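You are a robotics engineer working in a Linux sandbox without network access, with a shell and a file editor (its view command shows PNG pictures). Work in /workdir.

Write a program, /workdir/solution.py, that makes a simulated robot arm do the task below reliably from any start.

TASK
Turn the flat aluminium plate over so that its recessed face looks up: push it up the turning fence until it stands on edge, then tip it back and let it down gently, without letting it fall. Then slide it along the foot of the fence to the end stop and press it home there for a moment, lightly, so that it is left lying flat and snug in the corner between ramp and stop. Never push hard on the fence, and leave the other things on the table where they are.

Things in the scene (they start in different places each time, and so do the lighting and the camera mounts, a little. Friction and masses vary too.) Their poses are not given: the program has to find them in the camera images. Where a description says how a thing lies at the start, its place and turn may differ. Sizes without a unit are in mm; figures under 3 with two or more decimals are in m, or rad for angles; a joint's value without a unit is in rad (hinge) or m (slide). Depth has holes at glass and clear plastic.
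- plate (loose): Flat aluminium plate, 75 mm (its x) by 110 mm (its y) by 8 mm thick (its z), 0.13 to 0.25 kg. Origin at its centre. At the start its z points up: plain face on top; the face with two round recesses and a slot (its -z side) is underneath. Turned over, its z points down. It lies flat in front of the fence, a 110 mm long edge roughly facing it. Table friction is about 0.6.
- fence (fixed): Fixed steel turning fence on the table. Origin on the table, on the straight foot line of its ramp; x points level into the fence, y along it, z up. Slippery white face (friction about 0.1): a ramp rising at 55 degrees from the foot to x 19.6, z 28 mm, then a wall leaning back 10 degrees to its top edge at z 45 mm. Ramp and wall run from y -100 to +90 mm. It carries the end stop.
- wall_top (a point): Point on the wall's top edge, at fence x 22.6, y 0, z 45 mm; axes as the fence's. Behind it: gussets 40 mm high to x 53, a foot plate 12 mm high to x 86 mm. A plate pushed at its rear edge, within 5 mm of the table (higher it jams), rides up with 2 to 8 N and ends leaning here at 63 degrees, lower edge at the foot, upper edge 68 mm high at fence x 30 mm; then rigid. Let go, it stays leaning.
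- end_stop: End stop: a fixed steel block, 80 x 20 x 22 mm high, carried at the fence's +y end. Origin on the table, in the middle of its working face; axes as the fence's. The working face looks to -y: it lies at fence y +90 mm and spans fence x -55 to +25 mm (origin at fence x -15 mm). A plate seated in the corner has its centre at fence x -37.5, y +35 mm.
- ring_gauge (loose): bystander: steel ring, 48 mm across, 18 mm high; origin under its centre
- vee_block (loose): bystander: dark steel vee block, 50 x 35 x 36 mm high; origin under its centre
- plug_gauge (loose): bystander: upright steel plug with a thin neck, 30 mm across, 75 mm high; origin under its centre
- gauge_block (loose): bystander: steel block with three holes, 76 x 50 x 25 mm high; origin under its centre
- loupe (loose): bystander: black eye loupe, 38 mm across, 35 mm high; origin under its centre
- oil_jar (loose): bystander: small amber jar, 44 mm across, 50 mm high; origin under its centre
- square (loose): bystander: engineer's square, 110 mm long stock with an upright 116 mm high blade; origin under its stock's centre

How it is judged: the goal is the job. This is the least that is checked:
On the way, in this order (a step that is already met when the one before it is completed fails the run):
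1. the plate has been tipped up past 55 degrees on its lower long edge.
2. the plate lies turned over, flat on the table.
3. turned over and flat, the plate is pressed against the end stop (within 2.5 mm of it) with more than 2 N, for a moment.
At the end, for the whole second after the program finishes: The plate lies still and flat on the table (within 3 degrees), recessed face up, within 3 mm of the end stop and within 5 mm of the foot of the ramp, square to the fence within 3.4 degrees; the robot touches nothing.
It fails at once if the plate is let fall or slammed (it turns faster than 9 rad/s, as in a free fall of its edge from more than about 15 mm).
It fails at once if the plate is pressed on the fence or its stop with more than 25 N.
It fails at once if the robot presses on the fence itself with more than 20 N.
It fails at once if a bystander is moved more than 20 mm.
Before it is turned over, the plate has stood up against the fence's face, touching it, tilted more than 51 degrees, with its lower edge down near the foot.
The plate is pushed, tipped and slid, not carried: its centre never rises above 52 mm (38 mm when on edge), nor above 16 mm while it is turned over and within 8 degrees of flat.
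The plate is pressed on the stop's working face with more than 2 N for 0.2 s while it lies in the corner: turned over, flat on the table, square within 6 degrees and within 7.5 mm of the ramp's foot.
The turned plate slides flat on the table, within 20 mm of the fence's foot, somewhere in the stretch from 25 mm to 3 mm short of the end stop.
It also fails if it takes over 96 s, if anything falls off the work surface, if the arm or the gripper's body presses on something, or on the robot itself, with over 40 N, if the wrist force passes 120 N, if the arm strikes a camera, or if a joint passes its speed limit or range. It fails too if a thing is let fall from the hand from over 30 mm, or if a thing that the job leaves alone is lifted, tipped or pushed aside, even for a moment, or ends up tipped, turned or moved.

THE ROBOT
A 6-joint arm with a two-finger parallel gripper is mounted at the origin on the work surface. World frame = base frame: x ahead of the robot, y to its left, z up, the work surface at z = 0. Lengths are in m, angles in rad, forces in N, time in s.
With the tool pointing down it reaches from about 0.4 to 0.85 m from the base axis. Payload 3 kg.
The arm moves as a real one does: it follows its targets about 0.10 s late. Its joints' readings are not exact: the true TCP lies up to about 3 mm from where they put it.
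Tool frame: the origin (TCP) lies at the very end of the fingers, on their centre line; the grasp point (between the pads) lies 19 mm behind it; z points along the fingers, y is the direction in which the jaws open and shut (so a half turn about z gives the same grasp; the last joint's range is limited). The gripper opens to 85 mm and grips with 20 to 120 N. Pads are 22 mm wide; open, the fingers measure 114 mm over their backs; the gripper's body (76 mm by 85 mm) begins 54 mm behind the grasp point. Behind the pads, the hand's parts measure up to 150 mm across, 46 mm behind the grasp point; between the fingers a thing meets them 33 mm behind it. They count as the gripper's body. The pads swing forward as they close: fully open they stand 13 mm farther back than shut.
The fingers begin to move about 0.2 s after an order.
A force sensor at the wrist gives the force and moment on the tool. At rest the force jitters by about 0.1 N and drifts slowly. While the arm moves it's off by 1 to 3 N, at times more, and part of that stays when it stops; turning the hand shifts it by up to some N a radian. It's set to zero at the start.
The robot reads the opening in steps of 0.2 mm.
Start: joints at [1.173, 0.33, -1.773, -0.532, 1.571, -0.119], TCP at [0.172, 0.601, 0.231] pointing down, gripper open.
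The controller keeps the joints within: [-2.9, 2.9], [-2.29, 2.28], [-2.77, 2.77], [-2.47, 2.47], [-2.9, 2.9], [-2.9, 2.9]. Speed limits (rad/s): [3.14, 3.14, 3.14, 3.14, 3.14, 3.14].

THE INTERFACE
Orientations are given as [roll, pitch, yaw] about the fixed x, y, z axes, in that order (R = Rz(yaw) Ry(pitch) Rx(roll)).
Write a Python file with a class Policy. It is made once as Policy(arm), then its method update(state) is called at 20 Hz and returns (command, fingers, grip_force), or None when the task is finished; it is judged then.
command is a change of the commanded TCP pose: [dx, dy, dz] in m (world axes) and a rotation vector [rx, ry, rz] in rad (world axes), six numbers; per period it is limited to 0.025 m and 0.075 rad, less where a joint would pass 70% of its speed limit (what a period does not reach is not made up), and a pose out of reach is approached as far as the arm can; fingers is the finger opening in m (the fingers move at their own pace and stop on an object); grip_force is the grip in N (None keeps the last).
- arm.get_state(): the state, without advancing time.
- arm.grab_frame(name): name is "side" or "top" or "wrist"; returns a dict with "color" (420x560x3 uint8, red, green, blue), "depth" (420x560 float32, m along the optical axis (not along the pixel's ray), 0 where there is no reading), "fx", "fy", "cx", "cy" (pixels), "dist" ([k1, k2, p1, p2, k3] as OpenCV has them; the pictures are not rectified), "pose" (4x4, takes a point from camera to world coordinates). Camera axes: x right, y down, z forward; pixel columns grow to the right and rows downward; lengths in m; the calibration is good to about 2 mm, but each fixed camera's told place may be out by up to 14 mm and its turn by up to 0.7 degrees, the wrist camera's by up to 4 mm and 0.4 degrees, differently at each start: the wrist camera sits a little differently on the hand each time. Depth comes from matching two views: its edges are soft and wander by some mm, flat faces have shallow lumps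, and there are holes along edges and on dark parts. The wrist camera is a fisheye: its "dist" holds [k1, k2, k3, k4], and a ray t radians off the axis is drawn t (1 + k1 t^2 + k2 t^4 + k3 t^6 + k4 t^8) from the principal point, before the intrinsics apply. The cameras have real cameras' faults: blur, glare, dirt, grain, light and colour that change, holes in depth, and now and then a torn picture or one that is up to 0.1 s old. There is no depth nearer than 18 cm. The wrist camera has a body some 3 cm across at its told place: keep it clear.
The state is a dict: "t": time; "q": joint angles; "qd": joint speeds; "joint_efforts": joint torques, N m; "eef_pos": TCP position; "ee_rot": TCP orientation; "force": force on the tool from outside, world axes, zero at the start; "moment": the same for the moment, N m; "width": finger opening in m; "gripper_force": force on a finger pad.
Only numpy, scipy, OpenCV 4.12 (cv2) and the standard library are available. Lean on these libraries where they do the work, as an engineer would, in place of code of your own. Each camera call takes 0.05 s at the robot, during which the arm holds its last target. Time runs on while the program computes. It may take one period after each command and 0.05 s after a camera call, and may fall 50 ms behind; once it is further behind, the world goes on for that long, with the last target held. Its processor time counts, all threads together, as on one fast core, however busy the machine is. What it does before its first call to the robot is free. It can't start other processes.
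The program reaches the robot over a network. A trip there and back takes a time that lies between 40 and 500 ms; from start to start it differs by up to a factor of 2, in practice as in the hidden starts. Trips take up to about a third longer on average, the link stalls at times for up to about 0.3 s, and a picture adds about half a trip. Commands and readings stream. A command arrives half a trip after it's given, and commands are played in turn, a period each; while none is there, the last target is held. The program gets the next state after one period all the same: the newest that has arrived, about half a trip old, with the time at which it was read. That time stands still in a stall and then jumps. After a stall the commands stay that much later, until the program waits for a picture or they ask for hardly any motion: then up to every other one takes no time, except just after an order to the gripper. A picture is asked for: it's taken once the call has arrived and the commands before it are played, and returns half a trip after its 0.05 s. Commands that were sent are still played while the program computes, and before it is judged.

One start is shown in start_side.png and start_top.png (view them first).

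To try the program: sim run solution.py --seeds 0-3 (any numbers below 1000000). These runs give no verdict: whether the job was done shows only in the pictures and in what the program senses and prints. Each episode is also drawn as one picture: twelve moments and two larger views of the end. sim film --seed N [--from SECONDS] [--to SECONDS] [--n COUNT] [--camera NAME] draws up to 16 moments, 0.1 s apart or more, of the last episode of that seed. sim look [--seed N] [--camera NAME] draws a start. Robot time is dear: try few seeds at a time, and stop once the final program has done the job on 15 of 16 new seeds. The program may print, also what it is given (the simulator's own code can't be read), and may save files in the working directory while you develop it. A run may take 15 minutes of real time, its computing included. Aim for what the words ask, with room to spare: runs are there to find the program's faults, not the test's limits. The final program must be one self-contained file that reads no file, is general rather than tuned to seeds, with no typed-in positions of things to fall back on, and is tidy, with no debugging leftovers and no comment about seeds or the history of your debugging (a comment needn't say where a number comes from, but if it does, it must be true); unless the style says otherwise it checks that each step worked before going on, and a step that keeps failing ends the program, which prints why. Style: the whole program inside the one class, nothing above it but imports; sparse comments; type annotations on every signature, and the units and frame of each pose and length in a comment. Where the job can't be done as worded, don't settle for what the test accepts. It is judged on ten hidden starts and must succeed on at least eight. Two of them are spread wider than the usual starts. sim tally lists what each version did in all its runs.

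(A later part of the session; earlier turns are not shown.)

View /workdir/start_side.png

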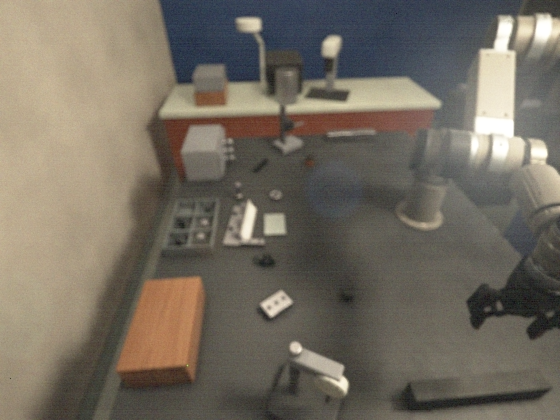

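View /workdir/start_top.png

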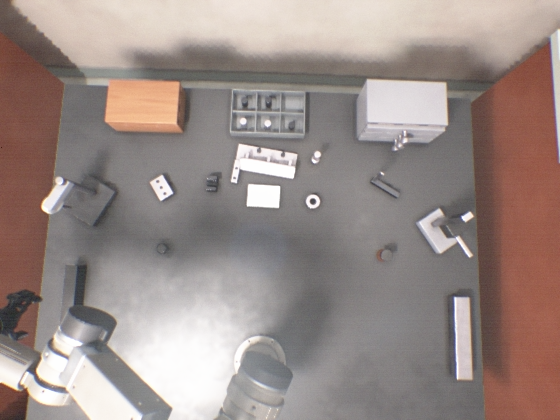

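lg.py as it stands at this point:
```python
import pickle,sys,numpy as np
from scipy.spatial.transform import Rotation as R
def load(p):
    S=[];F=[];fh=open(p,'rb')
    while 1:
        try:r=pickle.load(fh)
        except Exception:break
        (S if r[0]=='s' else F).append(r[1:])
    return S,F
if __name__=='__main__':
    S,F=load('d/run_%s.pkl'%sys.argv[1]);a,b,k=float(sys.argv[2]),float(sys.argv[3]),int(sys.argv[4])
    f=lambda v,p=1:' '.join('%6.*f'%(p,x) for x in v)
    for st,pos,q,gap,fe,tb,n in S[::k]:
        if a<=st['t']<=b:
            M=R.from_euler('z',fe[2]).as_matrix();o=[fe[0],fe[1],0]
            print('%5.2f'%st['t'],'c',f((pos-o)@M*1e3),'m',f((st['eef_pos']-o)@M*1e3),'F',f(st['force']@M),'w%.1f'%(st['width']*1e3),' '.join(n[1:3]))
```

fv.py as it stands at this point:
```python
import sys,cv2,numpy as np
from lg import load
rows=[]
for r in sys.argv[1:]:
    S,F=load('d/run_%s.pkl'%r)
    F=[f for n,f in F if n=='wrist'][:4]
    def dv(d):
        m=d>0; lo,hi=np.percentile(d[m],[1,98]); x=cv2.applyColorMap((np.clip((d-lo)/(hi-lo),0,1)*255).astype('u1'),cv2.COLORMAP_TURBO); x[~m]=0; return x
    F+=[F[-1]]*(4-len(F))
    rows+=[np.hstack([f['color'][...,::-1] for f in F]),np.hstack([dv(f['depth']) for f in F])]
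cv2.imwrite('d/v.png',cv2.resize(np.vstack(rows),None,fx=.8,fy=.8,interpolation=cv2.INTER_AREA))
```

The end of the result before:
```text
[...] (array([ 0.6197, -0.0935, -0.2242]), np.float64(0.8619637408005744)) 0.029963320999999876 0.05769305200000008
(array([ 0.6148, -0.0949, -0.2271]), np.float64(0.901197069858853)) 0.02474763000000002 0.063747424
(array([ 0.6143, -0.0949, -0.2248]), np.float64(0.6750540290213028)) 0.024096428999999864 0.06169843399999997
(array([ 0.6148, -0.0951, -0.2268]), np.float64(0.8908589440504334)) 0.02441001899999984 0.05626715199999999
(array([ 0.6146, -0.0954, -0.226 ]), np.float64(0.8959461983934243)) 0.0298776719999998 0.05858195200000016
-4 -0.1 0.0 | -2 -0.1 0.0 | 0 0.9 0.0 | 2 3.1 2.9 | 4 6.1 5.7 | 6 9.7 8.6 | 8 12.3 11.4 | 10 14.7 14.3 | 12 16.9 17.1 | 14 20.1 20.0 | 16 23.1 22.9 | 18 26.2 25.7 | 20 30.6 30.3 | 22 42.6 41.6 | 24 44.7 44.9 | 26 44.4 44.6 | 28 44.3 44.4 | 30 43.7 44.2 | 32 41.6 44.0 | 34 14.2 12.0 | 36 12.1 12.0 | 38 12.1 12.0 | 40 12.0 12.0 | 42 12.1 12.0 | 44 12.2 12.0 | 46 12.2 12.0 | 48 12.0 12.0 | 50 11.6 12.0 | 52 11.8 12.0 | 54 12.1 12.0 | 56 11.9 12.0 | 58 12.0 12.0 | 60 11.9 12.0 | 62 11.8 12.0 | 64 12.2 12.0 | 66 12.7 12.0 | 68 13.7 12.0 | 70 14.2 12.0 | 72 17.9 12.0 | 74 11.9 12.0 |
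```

```bash
cd /workdir; cat > solution.py <<'E'
from typing import Any, Callable, Generator, Optional, Sequence

import cv2
import numpy as np
from scipy import ndimage, optimize
from scipy.spatial.transform import Rotation


class Policy:
    """Turns the plate over at the fence and seats it against the end stop.

    Lengths are in m, angles in rad, forces in N, times in s. The fence frame has its origin
    on the ramp's foot line, x into the fence, y towards the stop and z up from the table.
    A planar pose is (x, y, yaw). Steps are generators that yield one order per period.
    """

    WIDTH, LENGTH, THICK = 0.075, 0.110, 0.008  # m, along the plate's x, y, z
    STOP_Y = 0.090  # m, fence frame: the stop's working face
    WALL_X, WALL_Z = 0.0226, 0.045  # m, fence frame: the wall's top edge
    PIVOT_X = -0.0025  # m, fence frame: the push leaves the lower edge here, short of going rigid
    LEAN = np.arctan2(WALL_Z, WALL_X - PIVOT_X)  # rad, from the table
    PAD_HALF, PAD_THICK = 0.011, 0.007  # m, along tool x and tool y
    OPEN_GAP, PUSH_GAP, SLIDE_GAP = 0.085, 0.050, 0.034  # m, finger openings along tool y
    SKIM = 0.002  # m, fence z of the fingertips while they push
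    STANDOFF = 0.007  # m, level: room between plate and fingers as they come down
    ACROSS = np.pi / 2  # rad about fence z: the hand's turn with the jaws opening along fence x
    PERIOD = 0.05
    GRIP = 40.0
    PRESS = 7.0
    OVERLOAD = 45.0

    def __init__(self, arm: Any) -> None:
        self.arm = arm
        self.state = arm.get_state()
        self.stalled = False
        self.pos = np.array(self.state["eef_pos"], float)  # m, world: commanded TCP
        self.rot = Rotation.from_euler("xyz", self.state["ee_rot"])  # world: commanded tool axes
        self.gap = self.OPEN_GAP  # m, along tool y: commanded finger opening
        self.fence: Optional[np.ndarray] = None  # planar pose (m, rad), world
        self.mount = np.zeros(3)  # m, tool frame: error in the wrist camera's told place
        self.table = 0.0  # m, world z of the table as the arm feels it
        self.script = self.job()

    def update(self, state: dict) -> Optional[tuple]:
        self.stalled = state["t"] <= self.state["t"]
        self.state = state
        try:
            if np.linalg.norm(state["force"]) > self.OVERLOAD:
                raise RuntimeError("the hand ran into something")
            return next(self.script, None)
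        except RuntimeError as fault:
            print(f"Giving up: {fault}.")
            return None

    # The job

    def job(self) -> Generator:
        yield from self.survey()
        for _ in range(2):
            plate = yield from self.look(self.see_plate, 0.0)  # planar pose (m, rad), fence frame
            if plate is None:
                raise RuntimeError("no plate lies in front of the fence")
            yield from self.push_up(plate)
            middle = yield from self.look(self.see_leaning_plate, self.ACROSS)  # m, fence y
            if middle is not None:
                break
        else:
            raise RuntimeError("the plate does not stay leaning on the fence")

        yield from self.turn_over(middle)
        plate = yield from self.look(self.see_turned_plate, 0.0)
        if plate is None:
            raise RuntimeError("the plate is not lying flat with its recesses up")

        for _ in range(2):
            yield from self.push_to_foot(plate)
            pressed = yield from self.press_home(plate[1])
            plate = yield from self.look(self.see_turned_plate, self.ACROSS)
            if plate is None:
                raise RuntimeError("the plate is not lying flat after the slide")
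            to_foot = -self.WIDTH / 2 - plate[0]  # m, along fence x
            to_stop = self.STOP_Y - self.LENGTH / 2 - plate[1]  # m, along fence y
            report = (f"{to_foot * 1000:.1f} mm from the foot, {to_stop * 1000:.1f} mm from the stop, "
                      f"{np.degrees(plate[2]):.1f} degrees off square, pressed with {pressed:.1f} N")
            if pressed > 4.0 and to_foot < 0.0035 and to_stop < 0.0025 and abs(plate[2]) < 0.04:
                print(f"Plate seated: {report}.")
                return
            if self.state["t"] > 76:  # too late for another try
                break
        raise RuntimeError(f"the plate is not seated: {report}")

    def survey(self) -> Generator:
        """Finds the fence; two wrist views a quarter turn apart also give the camera's offset."""
        for _ in range(2):
            self.fence = self.spot_fence()
            yield from self.move(np.array([*self.pos[:2], 0.28]), self.rot)  # m, world
            across = yield from self.look(self.see_fence, self.ACROSS)  # planar pose (m, rad), world
            across_axes = self.rot.as_matrix()[:2, :2]
            along = yield from self.look(self.see_fence, 0.0)  # planar pose (m, rad), world
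            along_axes = self.rot.as_matrix()[:2, :2]
            if across is not None and along is not None:
                mount = np.linalg.solve(across_axes - along_axes, (across - along)[:2])  # m, tool frame
                if np.linalg.norm(mount) < 0.010 and abs(across[2] - along[2]) < 0.03:
                    self.mount[:2] = mount
                    self.fence = np.array([*(along[:2] - along_axes @ mount), (across[2] + along[2]) / 2])
                    return
            yield from self.go([-0.15, 0.30, 0.28], self.ACROSS)  # m, fence frame: out of the top view
        raise RuntimeError("the fence was not found")

    def push_up(self, plate: np.ndarray) -> Generator:
        """Squares the plate (planar pose, m, rad, fence frame) and pushes it up the fence."""
        self.gap = self.PUSH_GAP
        yaw = plate[2]
        ahead = np.array([np.cos(yaw), np.sin(yaw)])
        # Fingertip places in m, fence frame.
        touch = plate[:2] - (self.WIDTH / 2 + self.PAD_HALF) * ahead
        start = touch - self.STANDOFF * ahead
        foot_x = -self.WIDTH - self.PAD_HALF
        end_x = self.PIVOT_X - self.THICK * np.sin(self.LEAN) - self.PAD_HALF
        steer = 0.3 * abs(foot_x - touch[0])
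        y = plate[1] + np.clip(np.clip(plate[1], -0.025, 0.005) - plate[1], -steer, steer)

        yield from self.go([*start, 0.03], yaw)
        yield from self.go([*start, 0.006], yaw, speed=0.04)
        yield from self.rest()
        if (yield from self.go([*start, -0.007], yaw, speed=0.003, limit=3.0)):
            raise RuntimeError("the fingers did not find the table")
        yield from self.rest(0.2)
        self.table = self.state["eef_pos"][2] + self.setback()
        yield from self.go([*start, self.SKIM], yaw)
        yield from self.rest()

        for tips, speed in (([foot_x, y, self.SKIM + 0.0005], 0.016), ([end_x, y, self.SKIM + 0.001], 0.018)):
            if not (yield from self.go(tips, speed=speed, limit=14.0)):
                break
        yield from self.withdraw([-1, 0, 0])

    def turn_over(self, middle: float) -> Generator:
        """Tips the plate back between loose fingers and lets it down on the near one.

        middle is the plate's centre in m along fence y; tips are in m, fence frame.
        """
        tips, tilt, self.gap = self.cage(self.LEAN, middle)
        yield from self.go(tips + [0, 0, 0.025], self.ACROSS, tilt)
        yield from self.rest(0.2)
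        if not (yield from self.go(tips, self.ACROSS, tilt, speed=0.025, limit=6.0)):
            yield from self.go(tips + [0, 0, 0.05], self.ACROSS, tilt)
            raise RuntimeError("the fingers did not pass over the plate's upper edge")

        angle, free = self.LEAN, self.state["force"]
        while angle < np.radians(190):
            angle += np.radians(np.interp(np.degrees(angle), [60, 68, 150, 170], [5, 14, 14, 7])) * self.PERIOD
            tips, tilt, self.gap = self.cage(angle, middle)
            if angle < np.radians(160) and np.linalg.norm(self.state["force"] - free) > 15.0:
                raise RuntimeError("the plate jammed while it was being tipped")
            yield self.command(*self.tool_pose(tips, self.ACROSS, tilt))
        yield from self.go(tips + [-0.007, 0, 0], self.ACROSS, tilt, speed=0.007)
        yield from self.go(tips + [-0.012, 0, 0.05], self.ACROSS, tilt, speed=0.08)

    def cage(self, angle: float, middle: float) -> tuple:
        """Fingertip place (m, fence frame), tilt (rad) and opening (m) at a plate angle (rad from fence x).

        Once the near finger is down at the table it backs away, and the edge slides down its pad.
        """
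        degrees = np.degrees(angle)
        tilt = np.radians(np.interp(degrees, [82, 130], [0, 23]))
        gap = np.interp(degrees, [61, 85, 110, 155], [0.026, 0.015, 0.015, 0.050])  # m, tool y
        depth = np.interp(degrees, [90, 130], [0.013, 0.018])  # m, tool z: edge to fingertips
        aside = np.interp(degrees, [61, 90, 100], [0, 0.003, gap / 2])  # m, tool y: edge to centre line
        down = np.array([np.sin(tilt), 0, -np.cos(tilt)])
        jaw = np.array([np.cos(tilt), 0, np.sin(tilt)])
        rising = min(angle, np.pi / 2)
        # The plain face's lower and upper edges in m, fence frame.
        lower = np.array([self.PIVOT_X - self.THICK * np.sin(rising), middle, self.THICK * np.cos(rising)])
        upper = lower + self.WIDTH * np.array([np.cos(min(angle, np.pi)), 0, np.sin(angle)])
        tips = upper + depth * down + aside * jaw
        floor = 0.0005 + (gap / 2 + self.PAD_THICK) * np.sin(tilt)  # m, fence z
        return tips - down * max(floor - tips[2], 0) / np.cos(tilt), tilt, gap

    def push_to_foot(self, plate: np.ndarray) -> Generator:
        """Pushes the lying plate (planar pose, m, rad, fence frame) square against the ramp's foot."""
        self.gap = self.PUSH_GAP
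        # Fingertip places in m, fence frame.
        x, y = plate[0] - self.WIDTH / 2 - self.PAD_HALF - self.STANDOFF, plate[1]
        yield from self.land(x, y, 0.0)
        yield from self.go([-self.WIDTH - self.PAD_HALF, y, self.SKIM + 0.0005], speed=0.012, limit=10.0)
        yield from self.rest(0.3)
        yield from self.withdraw([-1, 0, 0])

    def press_home(self, middle: float) -> Generator:
        """Slides the plate from middle (m, fence y) to the stop; returns the force held there."""
        self.gap = self.SLIDE_GAP
        # Fingertip places in m, fence frame.
        x, home_y = -self.WIDTH / 2, self.STOP_Y - self.LENGTH - self.PAD_HALF
        yield from self.land(x, middle - self.LENGTH / 2 - self.PAD_HALF - self.STANDOFF, self.ACROSS)
        free, way = self.state["force"], self.fence_axes().apply([0, 1, 0])
        yield from self.go([x, home_y - 0.003, self.SKIM + 0.0005], self.ACROSS, speed=0.022, limit=8.0)

        farthest, _ = self.tool_pose([x, home_y + 0.007, self.SKIM], self.ACROSS, 0.0)  # m, world
        held, deadline = [], self.state["t"] + 10.0
        while len(held) < 14 and (farthest - self.pos) @ way > 0 and self.state["t"] < deadline:
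            force = (free - self.state["force"]) @ way
            speed = 0.0  # m/s, along fence y
            if not self.stalled:
                speed = np.interp(force, [2.0, 4.0, self.PRESS], [0.002, 0.0008, 0.0])
                held = held + [force] if force > self.PRESS - 1.5 else []
            yield self.command(self.pos + speed * self.PERIOD * way, self.rot)
        yield from self.withdraw([0, -1, 0])
        return float(np.median(held)) if len(held) > 6 else 0.0

    # Motion

    def fence_axes(self) -> Rotation:
        return Rotation.from_euler("z", self.fence[2])

    def setback(self) -> float:
        """How far (m, along tool -z) the fingertips stand behind the TCP at the present opening."""
        return 0.013 * (self.gap / self.OPEN_GAP) ** 2.7

    def tool_pose(self, tips: Sequence[float], turn: float, tilt: float) -> tuple:
        """TCP pose (m, world) that puts the point between the fingertips at tips (m, fence frame).

        At turn 0 the jaws open along the fence; tilt points the fingers towards it.
        """
        rot = self.fence_axes() * Rotation.from_euler("xzy", [np.pi, turn, -tilt])
        pos = self.fence_axes().apply(tips) + [*self.fence[:2], self.table]
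        return pos + rot.apply([0, 0, self.setback()]), rot

    def command(self, pos: np.ndarray, rot: Rotation) -> tuple:
        """One period's order, taking the TCP target to pos (m, world) and rot (world)."""
        change = [*(pos - self.pos), *(rot * self.rot.inv()).as_rotvec()]
        self.pos, self.rot = pos, rot
        return change, self.gap, self.GRIP

    def move(self, pos: np.ndarray, rot: Rotation, speed: float = 0.3, limit: float = np.inf) -> Generator:
        """Moves the TCP straight to pos (m, world) at speed m/s; False if limit N of resistance stops it."""
        start, start_rot, free = self.pos, self.rot, self.state["force"]
        shift, turn = pos - start, (rot * start_rot.inv()).as_rotvec()
        distance = np.linalg.norm(shift)
        steps = int(max(distance / speed, np.linalg.norm(turn) / 1.3) / self.PERIOD) + 1
        pace = np.convolve(np.ones(steps), np.hanning(11)[1:-1])
        for share in np.cumsum(pace) / pace.sum():
            while self.stalled and np.isfinite(limit):
                yield self.command(self.pos, self.rot)
            if (free - self.state["force"]) @ shift / max(distance, 1e-9) > limit:
                return False
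            yield self.command(start + share * shift, Rotation.from_rotvec(share * turn) * start_rot)
        return True

    def go(self, tips: Sequence[float], turn: float = 0.0, tilt: float = 0.0,
           speed: float = 0.3, limit: float = np.inf) -> Generator:
        """Like move, with the goal given as a fingertip place (m, fence frame), turn and tilt (rad)."""
        return (yield from self.move(*self.tool_pose(tips, turn, tilt), speed, limit))

    def rest(self, duration: float = 0.45) -> Generator:
        end = self.state["t"] + duration
        while self.state["t"] < end or (np.abs(self.state["qd"]).max() > 0.015 and self.state["t"] < end + 1.5):
            yield self.command(self.pos, self.rot)

    def land(self, x: float, y: float, turn: float) -> Generator:
        """Brings the fingertips down to pushing height at x, y (m, fence frame)."""
        yield from self.go([x, y, 0.04], turn)
        yield from self.go([x, y, 0.014], turn, speed=0.1)
        if not (yield from self.go([x, y, self.SKIM], turn, speed=0.02, limit=8.0)):
            yield from self.go([x, y, 0.05], turn)
            raise RuntimeError("there is no room for the fingers beside the plate")
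        yield from self.rest(0.35)

    def withdraw(self, direction: Sequence[float]) -> Generator:
        """Backs off the plate along a unit direction (fence frame), then lifts."""
        way = self.fence_axes().apply(direction)
        yield from self.move(self.pos + 0.005 * way + [0, 0, 0.001], self.rot, 0.012)  # m, world
        yield from self.move(self.pos + 0.006 * way + [0, 0, 0.04], self.rot, 0.12)

    def look(self, detect: Callable, turn: float) -> Generator:
        """Views the scene with the wrist camera; returns what detect finds, or None."""
        self.gap = self.OPEN_GAP
        view = np.array([-0.02, -0.015, 0.22] if turn else [-0.065, 0, 0.22])  # m, fence frame
        for shift in ([0, 0, 0], [-0.02, 0.02, 0.02], [0.015, -0.02, 0.04]):  # m, fence frame
            yield from self.go(view + shift, turn)
            yield from self.rest()
            found = detect(*self.cloud("wrist"))
            if found is not None:
                return found
        return None

    # Vision

    @staticmethod
    def to_local(points: np.ndarray, pose: np.ndarray) -> np.ndarray:
        """Points (m) in the frame of a planar pose (m, rad) that is given in the points' own frame."""
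        return (points - [pose[0], pose[1], 0]) @ Rotation.from_euler("z", pose[2]).as_matrix()

    def fence_height(self, x: np.ndarray, y: np.ndarray) -> np.ndarray:
        """Height (m) of the fence and its stop over x, y (m, fence frame)."""
        wall = np.interp(x, [0, 0.0196, self.WALL_X, 0.0325], [0, 0.028, self.WALL_Z, 0.0435], right=0)
        foot = 0.012 * ((x > 0.02) & (x < 0.086) & (y > -0.1) & (y < 0.11))
        stop = 0.022 * ((x > -0.055) & (x < 0.025) & (y > self.STOP_Y) & (y < 0.11))
        return np.maximum.reduce([wall * ((y > -0.1) & (y < self.STOP_Y)), foot, stop])

    def plate_height(self, x: np.ndarray, y: np.ndarray) -> np.ndarray:
        """Height (m) of the lying plate over x, y (m, plate frame)."""
        return self.THICK * ((np.abs(x) < self.WIDTH / 2) & (np.abs(y) < self.LENGTH / 2))

    def cloud(self, camera: str) -> tuple:
        """A camera's depth points (m, world, levelled so that the table is z = 0) and their grey values."""
        frame = self.arm.grab_frame(camera)
        matrix = np.array([[frame["fx"], 0, frame["cx"]], [0, frame["fy"], frame["cy"]], [0, 0, 1]])
        rows, cols = np.argwhere(frame["depth"] > 0)[::2].T
        if len(rows) < 2000:
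            raise RuntimeError(f"the {camera} camera gives no depth")
        undistort, eye = cv2.undistortPoints, frame["pose"][:3, 3]  # m, world
        if camera == "wrist":
            undistort, eye = cv2.fisheye.undistortPoints, eye - self.rot.apply(self.mount)
        rays = undistort(np.c_[cols, rows].astype(float)[:, None], matrix, np.asarray(frame["dist"]))[:, 0]
        rays = np.c_[rays, np.ones(len(rays))] * frame["depth"][rows, cols, None]
        rays = rays @ frame["pose"][:3, :3].T  # m, world axes, from the camera

        table = rays[np.abs(rays[:, 2] + eye[2]) < 0.04][::10]
        if len(table) < 100:
            raise RuntimeError(f"the {camera} camera does not see the table")
        design = np.c_[table[:, :2], np.ones(len(table))]
        error = table[:, 2] - np.median(table[:, 2])
        for _ in range(8):
            flat = np.abs(error) <= 3 * np.median(np.abs(error))
            plane = np.linalg.lstsq(design[flat], table[flat, 2], rcond=None)[0]
            error = table[:, 2] - design @ plane
        level = Rotation.from_rotvec([-plane[1], plane[0], 0]).as_matrix()
        return rays @ level.T + [eye[0], eye[1], -plane[2]], frame["color"][rows, cols].mean(axis=1)

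    @staticmethod
    def search(points: np.ndarray, model: Callable, yaws: np.ndarray, cell: float) -> np.ndarray:
        """Best planar pose (m, rad, the points' frame) of a height model, on a grid of cell m."""
        half = int(0.14 / cell)
        corner = points[:, :2].min(axis=0) - half * cell
        index = np.rint((points[:, :2] - corner) / cell).astype(int)
        height = np.zeros(index.max(axis=0) + half + 1, np.float32)
        seen = height.copy()
        height[tuple(index.T)] = np.clip(points[:, 2], -0.02, 0.08)
        seen[tuple(index.T)] = 1
        x, y = np.mgrid[-half:half + 1, -half:half + 1] * cell
        top = model(x, y).max()
        levels, step = np.linspace(0, top, int(np.ceil(top / 0.012)) + 1, retstep=True)  # m above the table
        near = [seen * np.exp(-np.minimum(((height - z) / (0.6 * step)) ** 2, 20)).astype(np.float32) for z in levels]
        best, pose = -np.inf, np.zeros(3)
        for yaw in yaws:
            layer = np.rint(model(x * np.cos(yaw) + y * np.sin(yaw), y * np.cos(yaw) - x * np.sin(yaw)) / step)
            rim = ndimage.binary_dilation(layer > 0, iterations=3) & (layer == 0)
            score = cv2.matchTemplate(near[0] - seen, rim.astype(np.float32), cv2.TM_CCORR)
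            for k in range(1, len(levels)):
                score += cv2.matchTemplate(near[k] - near[0], (layer == k).astype(np.float32), cv2.TM_CCORR)
            _, peak, _, (col, row) = cv2.minMaxLoc(score)
            if peak > best:
                best, pose = peak, np.array([*(corner + (np.array([row, col]) + half) * cell), yaw])
        return pose

    def refine(self, points: np.ndarray, model: Callable, pose: np.ndarray) -> Optional[np.ndarray]:
        """Fits a height model's planar pose (m, rad, the points' frame); None if the points disagree."""
        cell, half = 0.001, 150  # m in the model's frame, cells
        shape = model(*(np.mgrid[-half:half, -half:half] + 0.5) * cell)

        def sample(image: np.ndarray, where: np.ndarray, at: np.ndarray) -> np.ndarray:
            return ndimage.map_coordinates(image, self.to_local(where, at)[:, :2].T / cell + half - 0.5, order=1)

        def misfit(at: np.ndarray, image: np.ndarray, where: np.ndarray) -> np.ndarray:
            return sample(image, where, at) - where[:, 2]

        for blur, count in ((5.0, 2000), (1.2, 8000)):
            close = points[sample(cv2.GaussianBlur(shape, (0, 0), blur + 2), points, pose) > 1e-5]
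            if len(close) < 200:
                return None
            close = close[::len(close) // count + 1]
            pose = optimize.least_squares(
                misfit, pose, args=(cv2.GaussianBlur(shape, (0, 0), blur), close), loss="cauchy",
                f_scale=0.002 * blur, x_scale=[0.001, 0.001, 0.01], max_nfev=25, ftol=1e-5).x
        agree = np.abs(misfit(pose, shape, close))[sample(shape, close, pose) > 0.005] < 0.004
        return pose if agree.sum() > 0.7 * max(len(agree), 150) else None

    def spot_fence(self) -> np.ndarray:
        """The fence's rough planar pose (m, rad, world), sought by the top camera within the arm's reach."""
        points, _ = self.cloud("top")
        reach = np.hypot(points[:, 0], points[:, 1])  # m, from the base axis
        points = points[(reach > 0.3) & (reach < 0.95) & (points[:, 0] > 0)]
        return self.search(points, self.fence_height, np.radians(np.arange(-60, 61, 6)), 0.006)

    def see_fence(self, points: np.ndarray, grey: np.ndarray) -> Optional[np.ndarray]:
        """The fence's planar pose (m, rad, world) from wrist points (m, world)."""
        points = points[np.linalg.norm(points[:, :2] - self.fence[:2], axis=1) < 0.2]
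        rough = self.search(points, self.fence_height, self.fence[2] + np.radians([-8, -4, 0, 4, 8]), 0.004)
        return self.refine(points, self.fence_height, rough)

    def see_plate(self, points: np.ndarray, grey: np.ndarray) -> Optional[np.ndarray]:
        """The lying plate's planar pose (m, rad, fence frame) from wrist points (m, world)."""
        points = self.to_local(points, self.fence)
        x, y, _ = points.T  # m, fence frame
        on_stop = (x > -0.058) & (y > self.STOP_Y - 0.002)
        points = points[(x < -0.001) & (x > -0.25) & (np.abs(y) < 0.18) & ~on_stop]
        rough = self.search(points, self.plate_height, np.radians(np.arange(-45, 46, 5)), 0.004)
        return self.refine(points, self.plate_height, rough)

    def see_turned_plate(self, points: np.ndarray, grey: np.ndarray) -> Optional[np.ndarray]:
        """As see_plate, but None unless the two round recesses show as dark rings."""
        plate = self.see_plate(points, grey)
        if plate is None:
            return None
        x, y, _ = np.abs(self.to_local(self.to_local(points, self.fence), plate)).T  # m, plate frame
        radius = np.hypot(x, y - 0.030)
        rings, around = grey[np.abs(radius - 0.0135) < 0.002], grey[np.abs(radius - 0.021) < 0.002]
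        if len(rings) < 10:
            return None
        bright = np.median(around) if len(around) else 255.0  # glare leaves no depth
        return plate if bright - np.median(rings) > 8 else None

    def see_leaning_plate(self, points: np.ndarray, grey: np.ndarray) -> Optional[float]:
        """Centre (m, fence y) of the plate where it rises over the wall, from wrist points (m, world)."""
        x, y, z = self.to_local(points, self.fence).T  # m, fence frame
        above = y[(z > self.WALL_Z + 0.008) & (z < 0.08) & (x > 0.005) & (x < 0.045) & (np.abs(y) < 0.115)]
        if len(above) < 100:
            return None
        low, high = np.percentile(above, [1, 99])
        return (low + high) / 2 if high - low > 0.75 * self.LENGTH else None
E
cat >> wrap.txt <<'E'
    def see_fence(s,p,g):
        r=super().see_fence(p,g); print('fence',s.fence,r,'sync',s.state['eef_pos']-s.pos); return r
    def see_plate(s,p,g):
        r=super().see_plate(p,g)
        if r is not None:
            x,y,_=np.abs(s.to_local(s.to_local(p,s.fence),r)).T; ra=np.hypot(x,y-.03); a,b=g[abs(ra-.0135)<.002],g[abs(ra-.021)<.002]
            print('plate',r,'ring',len(a),np.median(a).round(),len(b),np.median(b).round(),'mount',s.mount[:2],'table %.4f t %.1f'%(s.table,s.state['t']))
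        else: print('plate None')
        return r
    def see_leaning_plate(s,p,g):
        r=super().see_leaning_plate(p,g); x,y,z=s.to_local(p,s.fence).T; m=(z>.063)&(z<.08)&(abs(y)<.1)&(abs(x)<.06)
        print('lean',r,m.sum(),np.median(x[m]).round(4),np.median(z[m]).round(4)); return r
E
cat > sm.py <<'E'
from lg import *
import itertools
for r in sys.argv[1:]:
    S,F=load('d/run_%s.pkl'%r);print(r)
    for k,g in itertools.groupby(S,lambda s:s[6][1] if len(s[6])>1 else ''):
        g=list(g);M=R.from_euler('z',g[0][4][2]).as_matrix();f=np.array([s[0]['force']@M for s in g]);i=np.linalg.norm(f,axis=1).argmax()
        if np.linalg.norm(f[i])>4: print('   %-18s %.1f-%.1f peak@%.1f'%(k,g[0][0]['t'],g[-1][0]['t'],g[i][0]['t']),f[i].round(1))
E
cat > go.sh <<'E'
cat solution.py wrap.txt > dev.py; sim run dev.py --seeds $1 | tee d/out.txt; python3 sm.py $(grep -o 'run_[0-9]*' d/out.txt | cut -c5-)
E
sh go.sh 0-2
```

```text
seed 0: ran (65.13 s, 0.07 s of it while the program computed)
  peaks (forces smoothed over 0.04 s; joint_speed as a share of its limit): {'wrist_N': 19.66, 'joint_speed': 0.43}
  printed:
    LOG d/run_349019
    fence [ 0.63   -0.0967 -0.2094] [ 0.6188 -0.0947 -0.2241] sync [-0.      0.0003  0.0011]
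    fence [ 0.63   -0.0967 -0.2094] [ 0.6143 -0.0951 -0.2277] sync [ 0.0002 -0.0003  0.0002]
    plate [-0.0785  0.0024  0.0932] ring 257 252.0 350 251.0 mount [-0.0015  0.0028] table 0.0000 t 7.7
    lean 0.005361956551186552 838 0.0273 0.0664
    plate [-0.0476  0.0056  0.0033] ring 403 131.0 305 248.0 mount [-0.0015  0.0028] table 0.0001 t 44.5
    plate [-0.0385  0.0343  0.0033] ring 440 126.0 383 248.0 mount [-0.0015  0.0028] table 0.0001 t 63.6
    Plate seated: 1.0 mm from the foot, 0.7 mm from the stop, 0.2 degrees off square, pressed with 6.1 N.
seed 1: ran (65.68 s, 0.06 s of it while the program computed)
  peaks (forces smoothed over 0.04 s; joint_speed as a share of its limit): {'wrist_N': 18.7, 'joint_speed': 0.42}
  printed:
    LOG d/run_321619
    fence [0.63   0.1508 0.2094] [0.6331 0.1413 0.2397] sync [-0.      0.0003  0.0011]
    fence [0.63   0.1508 0.2094] [0.6339 0.1437 0.2397] sync [ 0.0004 -0.0001  0.0001]
    plate [-0.1013 -0.0127 -0.0324] ring 344 50.0 514 48.0 mount [-0.0005 -0.0017] table 0.0000 t 7.2
    lean -0.009528995243632574 605 0.0275 0.0664
    plate [-0.0479 -0.0103 -0.0006] ring 366 21.0 616 47.0 mount [-0.0005 -0.0017] table 0.0001 t 45.0
    plate [-0.0387  0.0329  0.0134] ring 382 20.0 677 47.0 mount [-0.0005 -0.0017] table 0.0001 t 64.2
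    Plate seated: 1.2 mm from the foot, 2.1 mm from the stop, 0.8 degrees off square, pressed with 6.5 N.
seed 2: ran (65.3 s, 0.06 s of it while the program computed)
  peaks (forces smoothed over 0.04 s; joint_speed as a share of its limit): {'wrist_N': 16.95, 'joint_speed': 0.45}
  printed:
    LOG d/run_340061
    fence [ 0.612   0.0293 -0.2094] [ 0.604   0.0322 -0.193 ] sync [-0.0002  0.0001  0.0005]
    fence [ 0.612   0.0293 -0.2094] [ 0.601   0.0341 -0.1919] sync [ 0.0008 -0.0003  0.0006]
    plate [-0.0883 -0.0035 -0.1785] ring 358 224.0 524 222.0 mount [-0.0023  0.0011] table 0.0000 t 7.4
    lean -0.004641549226432867 821 0.0273 0.0666
    plate [-0.0478 -0.0043 -0.0057] ring 390 149.0 588 219.0 mount [-0.0023  0.0011] table 0.0001 t 44.8
    plate [-0.0388  0.0342  0.0028] ring 439 112.0 681 200.0 mount [-0.0023  0.0011] table 0.0001 t 63.8
    Plate seated: 1.3 mm from the foot, 0.8 mm from the stop, 0.2 degrees off square, pressed with 5.9 N.
seed 0 drawn, picture: /workdir/pics/film_6_0.png
seed 1 drawn, picture: /workdir/pics/film_6_1.png
seed 2 drawn, picture: /workdir/pics/film_6_2.png
3 run
349019
   push_up:128        12.9-13.1 peak@13.1 [-8.8 -0.4 15.4]
   push_up:130        13.1-13.5 peak@13.4 [-9.9 -0.6 16.2]
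   push_up:131        13.6-14.0 peak@13.6 [-9.7 -0.5 15.1]
   push_up:134        14.1-21.6 peak@19.2 [-7.  -0.8  1.7]
   push_to_foot:187   49.6-49.9 peak@49.9 [-3.9 -0.7  1.5]
   push_to_foot:188   49.9-51.5 peak@50.2 [-4.  -0.7  1.4]
   press_home:207     57.2-60.5 peak@60.4 [ 0.7 -6.2  1.5]
   press_home:208     60.5-62.1 peak@61.0 [ 0.9 -6.3  1.5]
321619
   push_up:128        12.4-12.5 peak@12.5 [-10.7   1.8  15. ]
   push_up:130        12.6-13.0 peak@12.6 [-11.3   1.9  15.8]
   push_up:131        13.0-13.4 peak@13.0 [-4.4  0.7  6.8]
   push_up:134        13.5-22.4 peak@18.5 [-4.7 -0.1  1.9]
   push_to_foot:187   50.0-50.3 peak@50.1 [-4.6 -0.4  1.8]
   push_to_foot:188   50.3-51.9 peak@50.3 [-4.1 -0.1  1.1]
   press_home:207     58.3-61.1 peak@61.1 [-0.5 -6.3 -0.5]
   press_home:208     61.2-62.7 peak@62.3 [-2.9 -6.7 -0.2]
340061
   push_up:128        12.7-12.8 peak@12.8 [-8.2 -1.9 13.5]
   push_up:130        12.9-13.3 peak@12.9 [-9.3 -2.4 14.5]
   push_up:134        13.8-22.0 peak@18.3 [-7.2 -0.5  4.9]
   push_to_foot:187   49.9-50.2 peak@50.1 [-5.3 -0.1  1.8]
   push_to_foot:188   50.2-51.8 peak@50.2 [-4.7  0.   1.2]
   press_home:207     58.0-60.7 peak@60.2 [-0.2 -6.4  1.7]
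   press_home:208     60.8-62.3 peak@61.9 [ 2.  -5.7  4.1]
```

```bash
cd /workdir; python3 lg.py 321619 60 63.3 2; python3 lg.py 340061 60.4 63 2;  python3 lg.py 321619 36 43 3; python3 fv.py 321619 340061;sim film --seed 1 --from 38.6 --to 41.6 --n 16 --camera wrist
```

View /workdir/d/v.png

```text
60.07 c  -37.5  -30.4    1.5 m  -37.4  -30.6    2.1 F    0.4   -0.3   -0.6 w33.9 press_home:207
60.17 c  -37.5  -30.2    1.5 m  -37.4  -30.4    2.1 F    0.3   -0.4   -0.5 w33.9 press_home:207
60.27 c  -37.5  -30.0    1.5 m  -37.4  -30.3    2.1 F    0.0   -2.0   -0.5 w33.9 press_home:207
60.37 c  -37.5  -29.9    1.5 m  -37.4  -30.3    2.1 F   -0.1   -3.5   -0.5 w33.9 press_home:207
60.47 c  -37.5  -29.9    1.5 m  -37.4  -30.2    2.1 F   -0.2   -5.2   -0.6 w33.9 press_home:207
60.57 c  -37.5  -29.8    1.5 m  -37.4  -30.2    2.1 F   -0.5   -5.7   -0.7 w33.9 press_home:207
60.67 c  -37.5  -29.8    1.5 m  -37.4  -30.2    2.1 F   -0.4   -5.8   -0.6 w33.9 press_home:207
60.77 c  -37.5  -29.8    1.5 m  -37.4  -30.2    2.1 F   -0.5   -6.0   -0.6 w33.9 press_home:207
60.87 c  -37.5  -29.8    1.5 m  -37.4  -30.2    2.1 F   -0.5   -6.1   -0.7 w33.9 press_home:207
60.97 c  -37.5  -29.8    1.5 m  -37.4  -30.2    2.1 F   -0.4   -6.0   -0.7 w33.9 press_home:207
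61.07 c  -37.5  -29.8    1.5 m  -37.4  -30.2    2.1 F   -0.5   -6.1   -0.6 w33.9 press_home:207
61.17 c  -37.5  -29.8    1.5 m  -37.4  -30.2    2.1 F   -0.4   -6.3   -0.6 w33.9 press_home:208 withdraw:272
61.27 c  -37.5  -29.9    1.5 m  -37.4  -30.2    2.1 F   -0.4   -6.3   -0.6 w33.9 press_home:208 withdraw:272
61.37 c  -37.5  -30.5    1.6 m  -37.4  -30.2    2.1 F   -0.7   -6.4   -0.6 w33.9 press_home:208 withdraw:272
61.47 c  -37.5  -31.4    1.8 m  -37.4  -30.2    2.2 F   -0.8   -6.2   -0.6 w33.9 press_home:208 withdraw:272
61.57 c  -37.5  -32.5    2.1 m  -37.3  -30.2    2.3 F   -1.2   -6.2   -0.8 w33.9 press_home:208 withdraw:272
61.67 c  -37.5  -33.6    2.3 m  -37.2  -30.2    2.5 F   -1.5   -5.7   -0.5 w33.9 press_home:208 withdraw:272
61.77 c  -37.5  -34.4    2.4 m  -37.1  -30.2    2.8 F   -1.6   -5.6   -0.6 w33.9 press_home:208 withdraw:272
61.87 c  -37.5  -34.7    2.5 m  -36.9  -30.3    3.1 F   -1.9   -5.5   -0.4 w33.9 press_home:208 withdraw:272
61.97 c  -37.5  -34.8    2.5 m  -36.8  -30.2    3.4 F   -2.1   -5.2   -0.4 w33.9 press_home:208 withdraw:272
62.07 c  -37.5  -34.9    3.1 m  -36.8  -30.3    3.5 F   -2.0   -5.2   -0.3 w33.9 press_home:208 withdraw:273
62.17 c  -37.5  -35.4    6.6 m  -36.8  -30.3    3.5 F   -1.8   -5.2   -0.5 w33.9 press_home:208 withdraw:273
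62.27 c  -37.5  -36.6   14.5 m  -36.2  -30.4    4.9 F   -2.7   -5.3   -0.8 w33.9 press_home:208 withdraw:273
62.37 c  -37.5  -38.2   25.2 m  -35.0  -30.6    9.8 F   -1.7   -4.9   -1.1 w33.9 press_home:208 withdraw:273
62.47 c  -37.5  -39.6   34.9 m  -35.3  -31.2   17.3 F    0.6    0.8   -0.5 w33.9 press_home:208 withdraw:273
62.57 c  -37.5  -40.5   40.6 m  -35.8  -34.1   27.2 F    0.4    0.1    0.6 w33.9 press_home:208 withdraw:273
62.67 c  -37.5  -40.7   42.4 m  -36.2  -37.1   36.4 F    0.6    0.0    0.9 w33.9 press_home:208 withdraw:273
62.77 c  -37.5  -40.7   42.8 m  -36.5  -39.0   41.8 F    0.5   -0.2   -0.1 w33.9 look:280 go:253
62.87 c  -37.0  -40.1   47.0 m  -36.9  -40.0   43.4 F    0.7    0.0   -0.0 w33.9 look:280 go:253
62.97 c  -35.6  -37.9   60.7 m  -37.2  -40.2   43.8 F    0.8   -0.0   -0.3 w33.9 look:280 go:253
63.07 c  -33.1  -34.3   83.9 m  -37.8  -40.1   47.9 F    0.3    0.0   -0.5 w38.8 look:280 go:253
63.17 c  -30.2  -30.0  111.1 m  -39.3  -39.8   59.4 F    0.1    0.7   -2.0 w53.3 look:280 go:253
63.27 c  -27.3  -25.7  138.5 m  -37.6  -38.2   81.2 F    0.6   -0.2   -0.4 w67.8 look:280 go:253
60.41 c  -37.5  -29.9    1.5 m  -37.5  -30.3    1.8 F   -0.3   -5.9    1.6 w33.9 press_home:207
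60.51 c  -37.5  -29.9    1.5 m  -37.5  -30.3    1.8 F   -0.2   -5.9    1.6 w33.9 press_home:207
60.61 c  -37.5  -29.8    1.5 m  -37.5  -30.3    1.8 F   -0.3   -6.0    1.5 w33.9 press_home:207
60.71 c  -37.5  -29.8    1.5 m  -37.5  -30.3    1.8 F   -0.4   -6.2    1.6 w33.9 press_home:207
60.81 c  -37.5  -29.9    1.5 m  -37.5  -30.3    1.8 F   -0.4   -6.3    1.3 w33.9 press_home:208 withdraw:272
60.91 c  -37.5  -30.2    1.6 m  -37.5  -30.3    1.8 F   -0.4   -6.4    1.4 w33.9 press_home:208 withdraw:272
61.01 c  -37.5  -31.0    1.7 m  -37.5  -30.3    1.8 F   -0.4   -6.4    1.4 w33.9 press_home:208 withdraw:272
61.11 c  -37.5  -32.0    1.9 m  -37.5  -30.3    1.8 F   -0.3   -6.3    1.2 w33.9 press_home:208 withdraw:272
61.21 c  -37.5  -33.1    2.1 m  -37.5  -30.3    1.8 F   -0.3   -6.4    1.4 w33.9 press_home:208 withdraw:272
61.31 c  -37.5  -34.1    2.3 m  -37.5  -30.3    1.8 F   -0.5   -6.4    1.4 w33.9 press_home:208 withdraw:272
61.41 c  -37.5  -34.6    2.4 m  -37.5  -30.3    1.8 F   -0.2   -6.4    1.4 w33.9 press_home:208 withdraw:272
61.51 c  -37.5  -34.8    2.5 m  -37.5  -30.3    1.8 F   -0.4   -6.3    1.5 w33.9 press_home:208 withdraw:272
61.61 c  -37.5  -34.8    2.6 m  -37.5  -30.3    1.8 F    0.1   -6.4    1.3 w33.9 press_home:208 withdraw:273
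61.71 c  -37.5  -35.1    4.4 m  -37.5  -30.3    1.8 F    0.1   -6.3    1.2 w33.9 press_home:208 withdraw:273
61.81 c  -37.5  -35.9   10.1 m  -37.5  -30.3    1.8 F    0.0   -6.3    1.3 w33.9 press_home:208 withdraw:273
61.91 c  -37.5  -37.4   19.7 m  -38.1  -30.3    1.7 F    0.7   -5.2   -1.7 w33.9 press_home:208 withdraw:273
62.01 c  -37.5  -39.0   30.4 m  -37.1  -30.7    7.0 F    1.1    0.3   -1.2 w33.9 press_home:208 withdraw:273
62.11 c  -37.5  -40.2   38.3 m  -36.8  -33.3   17.2 F   -0.1   -0.3   -0.4 w33.9 press_home:208 withdraw:273
62.21 c  -37.5  -40.7   41.9 m  -36.5  -35.3   28.1 F   -0.1   -0.3   -0.3 w33.9 press_home:208 withdraw:273
62.31 c  -37.5  -40.8   42.5 m  -36.5  -37.1   36.8 F   -0.1   -0.4    0.0 w33.9 press_home:208 withdraw:273
62.41 c  -37.3  -40.6   44.0 m  -36.8  -38.8   41.4 F    0.2   -0.4    0.0 w33.9 look:280 go:253
62.51 c  -36.4  -39.2   52.4 m  -37.1  -39.8   42.7 F    0.3   -0.1   -0.3 w33.9 look:280 go:253
62.61 c  -34.4  -36.3   71.4 m  -37.3  -40.1   44.2 F    0.1   -0.2   -0.2 w33.9 look:280 go:253
62.71 c  -31.7  -32.2   97.4 m  -38.1  -40.2   50.6 F    0.2   -0.3   -0.9 w43.5 look:280 go:253
62.81 c  -28.8  -27.9  124.8 m  -38.6  -40.1   65.5 F    0.1    0.2   -1.3 w58.4 look:280 go:253
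62.91 c  -25.8  -23.6  152.2 m  -35.4  -37.8   90.0 F    0.4    0.3    0.3 w72.5 look:280 go:253
36.11 c  -48.7   -9.5   18.8 m  -48.3   -9.2   21.7 F   -0.4    0.3   -0.0 w49.2 turn_over:156
36.26 c  -49.5   -9.5   16.8 m  -48.6   -9.3   19.9 F   -0.6    0.7    0.3 w50.0 turn_over:156
36.41 c  -50.2   -9.5   14.8 m  -49.2   -9.4   18.0 F   -0.3    0.2    0.1 w50.0 turn_over:156
36.56 c  -50.8   -9.5   13.0 m  -49.8   -9.2   16.2 F   -0.2    0.4   -0.5 w50.0 turn_over:156
36.71 c  -51.3   -9.5   11.2 m  -50.4   -9.2   14.3 F   -0.2    0.1    0.1 w50.0 turn_over:156
36.86 c  -52.1   -9.5   10.2 m  -51.0   -9.2   12.5 F   -0.5    0.2   -0.2 w50.0 turn_over:156
37.01 c  -53.2   -9.5   10.2 m  -51.5   -9.3   11.0 F   -0.4    0.2   -0.0 w50.0 turn_over:156
37.16 c  -54.2   -9.5   10.2 m  -51.3   -9.5   11.6 F   -0.3    0.5   -0.0 w50.0 turn_over:156
37.31 c  -55.1   -9.5   10.2 m  -51.1   -9.8   12.5 F    0.2    0.4    0.2 w50.0 turn_over:156
37.46 c  -56.0   -9.5   10.2 m  -53.2   -9.6   11.9 F    0.2    0.3   -0.1 w50.0 turn_over:156
37.61 c  -56.8   -9.5   10.2 m  -54.7   -9.5   11.6 F    0.1    0.5   -0.2 w50.0 turn_over:156
37.76 c  -57.6   -9.5   10.2 m  -56.1   -9.4   10.7 F    0.1    0.2   -0.5 w50.0 turn_over:156
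37.91 c  -58.3   -9.5   10.2 m  -57.0   -9.5   10.7 F   -0.0    0.6   -0.2 w50.0 turn_over:156
38.06 c  -59.0   -9.5   10.2 m  -57.8   -9.5   10.8 F   -0.1    0.6   -0.4 w50.0 turn_over:156
38.21 c  -59.7   -9.5   10.2 m  -58.6   -9.2   10.8 F    0.1    0.3   -0.3 w50.0 turn_over:156
38.36 c  -60.4   -9.5   10.2 m  -59.3   -9.2   10.8 F    0.2    0.1   -0.1 w50.0 turn_over:156
38.51 c  -61.1   -9.5   10.2 m  -60.0   -9.3   10.8 F    0.1    0.1   -0.4 w50.0 turn_over:156
38.66 c  -61.7   -9.5   10.2 m  -60.7   -9.3   10.8 F    0.1    0.3   -0.2 w50.0 turn_over:156
38.81 c  -62.3   -9.5   10.2 m  -61.3   -9.3   10.9 F    0.6    0.2    0.5 w50.0 turn_over:156
38.96 c  -62.9   -9.5   10.2 m  -61.9   -9.3   10.9 F    0.6    0.3    0.4 w50.0 turn_over:156
39.11 c  -63.5   -9.5   10.2 m  -62.5   -9.3   10.9 F    0.5    0.4    0.6 w50.0 turn_over:156
39.26 c  -64.1   -9.5   10.2 m  -63.1   -9.4   10.8 F    0.5    0.6    0.6 w50.0 turn_over:156
39.41 c  -64.7   -9.5   10.2 m  -63.7   -9.4   10.8 F    0.3    0.5    0.5 w50.0 turn_over:156
39.56 c  -65.3   -9.5   10.2 m  -64.3   -9.4   10.8 F    0.2    0.3    0.6 w50.0 turn_over:156
39.71 c  -65.8   -9.5   10.2 m  -64.9   -9.4   10.8 F    0.3    0.4    0.5 w50.0 turn_over:156
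39.85 c  -66.4   -9.5   10.2 m  -65.4   -9.4   10.8 F    0.2    0.5    0.3 w50.0 turn_over:156
40.01 c  -67.0   -9.5   10.2 m  -66.0   -9.2   10.8 F    0.0    0.4    0.3 w50.0 turn_over:156
40.16 c  -67.6   -9.5   10.2 m  -66.4   -9.2   10.8 F    0.3    0.6    0.6 w50.0 turn_over:156
40.31 c  -68.1   -9.5   10.2 m  -66.9   -9.3   10.8 F    0.2    0.5    0.4 w50.0 turn_over:156
40.46 c  -68.4   -9.5   10.2 m  -67.5   -9.3   10.8 F    0.2    0.4    0.5 w50.0 turn_over:157 go:253
40.61 c  -68.8   -9.5   10.2 m  -68.1   -9.3   10.8 F    0.2    0.4    0.5 w50.0 turn_over:157 go:253
40.76 c  -69.7   -9.5   10.2 m  -68.4   -9.3   10.8 F    0.4    0.6    0.4 w50.0 turn_over:157 go:253
40.91 c  -70.8   -9.5   10.2 m  -69.1   -9.3   10.8 F    0.4    0.6    0.7 w50.0 turn_over:157 go:253
41.06 c  -71.8   -9.5   10.2 m  -70.2   -9.3   10.8 F    0.6    0.7    0.5 w50.0 turn_over:157 go:253
41.21 c  -72.9   -9.5   10.2 m  -71.2   -9.4   10.8 F    0.3    0.1    0.5 w50.0 turn_over:157 go:253
41.36 c  -73.9   -9.5   10.2 m  -72.3   -9.4   10.8 F    0.4    0.4    0.8 w50.0 turn_over:157 go:253
41.51 c  -74.9   -9.5   10.2 m  -73.3   -9.4   10.8 F    0.2    0.4    0.7 w50.0 turn_over:157 go:253
41.66 c  -75.3   -9.5   10.2 m  -74.4   -9.5   10.8 F    0.1    0.6    0.2 w50.0 turn_over:157 go:253
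41.81 c  -75.3   -9.5   10.3 m  -75.0   -9.5   10.8 F    0.0    0.4    0.8 w50.0 turn_over:158 go:253
41.96 c  -75.6   -9.5   13.0 m  -75.2   -9.3   10.8 F    0.1    0.3    0.6 w50.0 turn_over:158 go:253
42.11 c  -76.5   -9.5   21.9 m  -76.0   -9.1   10.3 F    0.1    0.2    0.8 w50.0 turn_over:158 go:253
42.26 c  -77.6   -9.5   33.3 m  -76.7   -9.1   16.2 F    0.4    0.4    0.8 w50.0 turn_over:158 go:253
42.41 c  -78.8   -9.5   44.9 m  -77.3   -9.2   27.6 F   -0.0    0.4    0.4 w50.0 turn_over:158 go:253
42.56 c  -79.8   -9.5   55.1 m  -78.2   -9.3   39.8 F    0.1    1.0    0.3 w50.0 turn_over:158 go:253
42.71 c  -80.3   -9.5   59.8 m  -79.2   -9.4   51.2 F    0.1    0.4    0.8 w50.0 turn_over:158 go:253
42.86 c  -80.3   -9.5   60.4 m  -79.9   -9.4   58.9 F   -0.3    0.3    0.4 w50.0 look:280 go:253
picture: /workdir/pics/part_2_1.png
```

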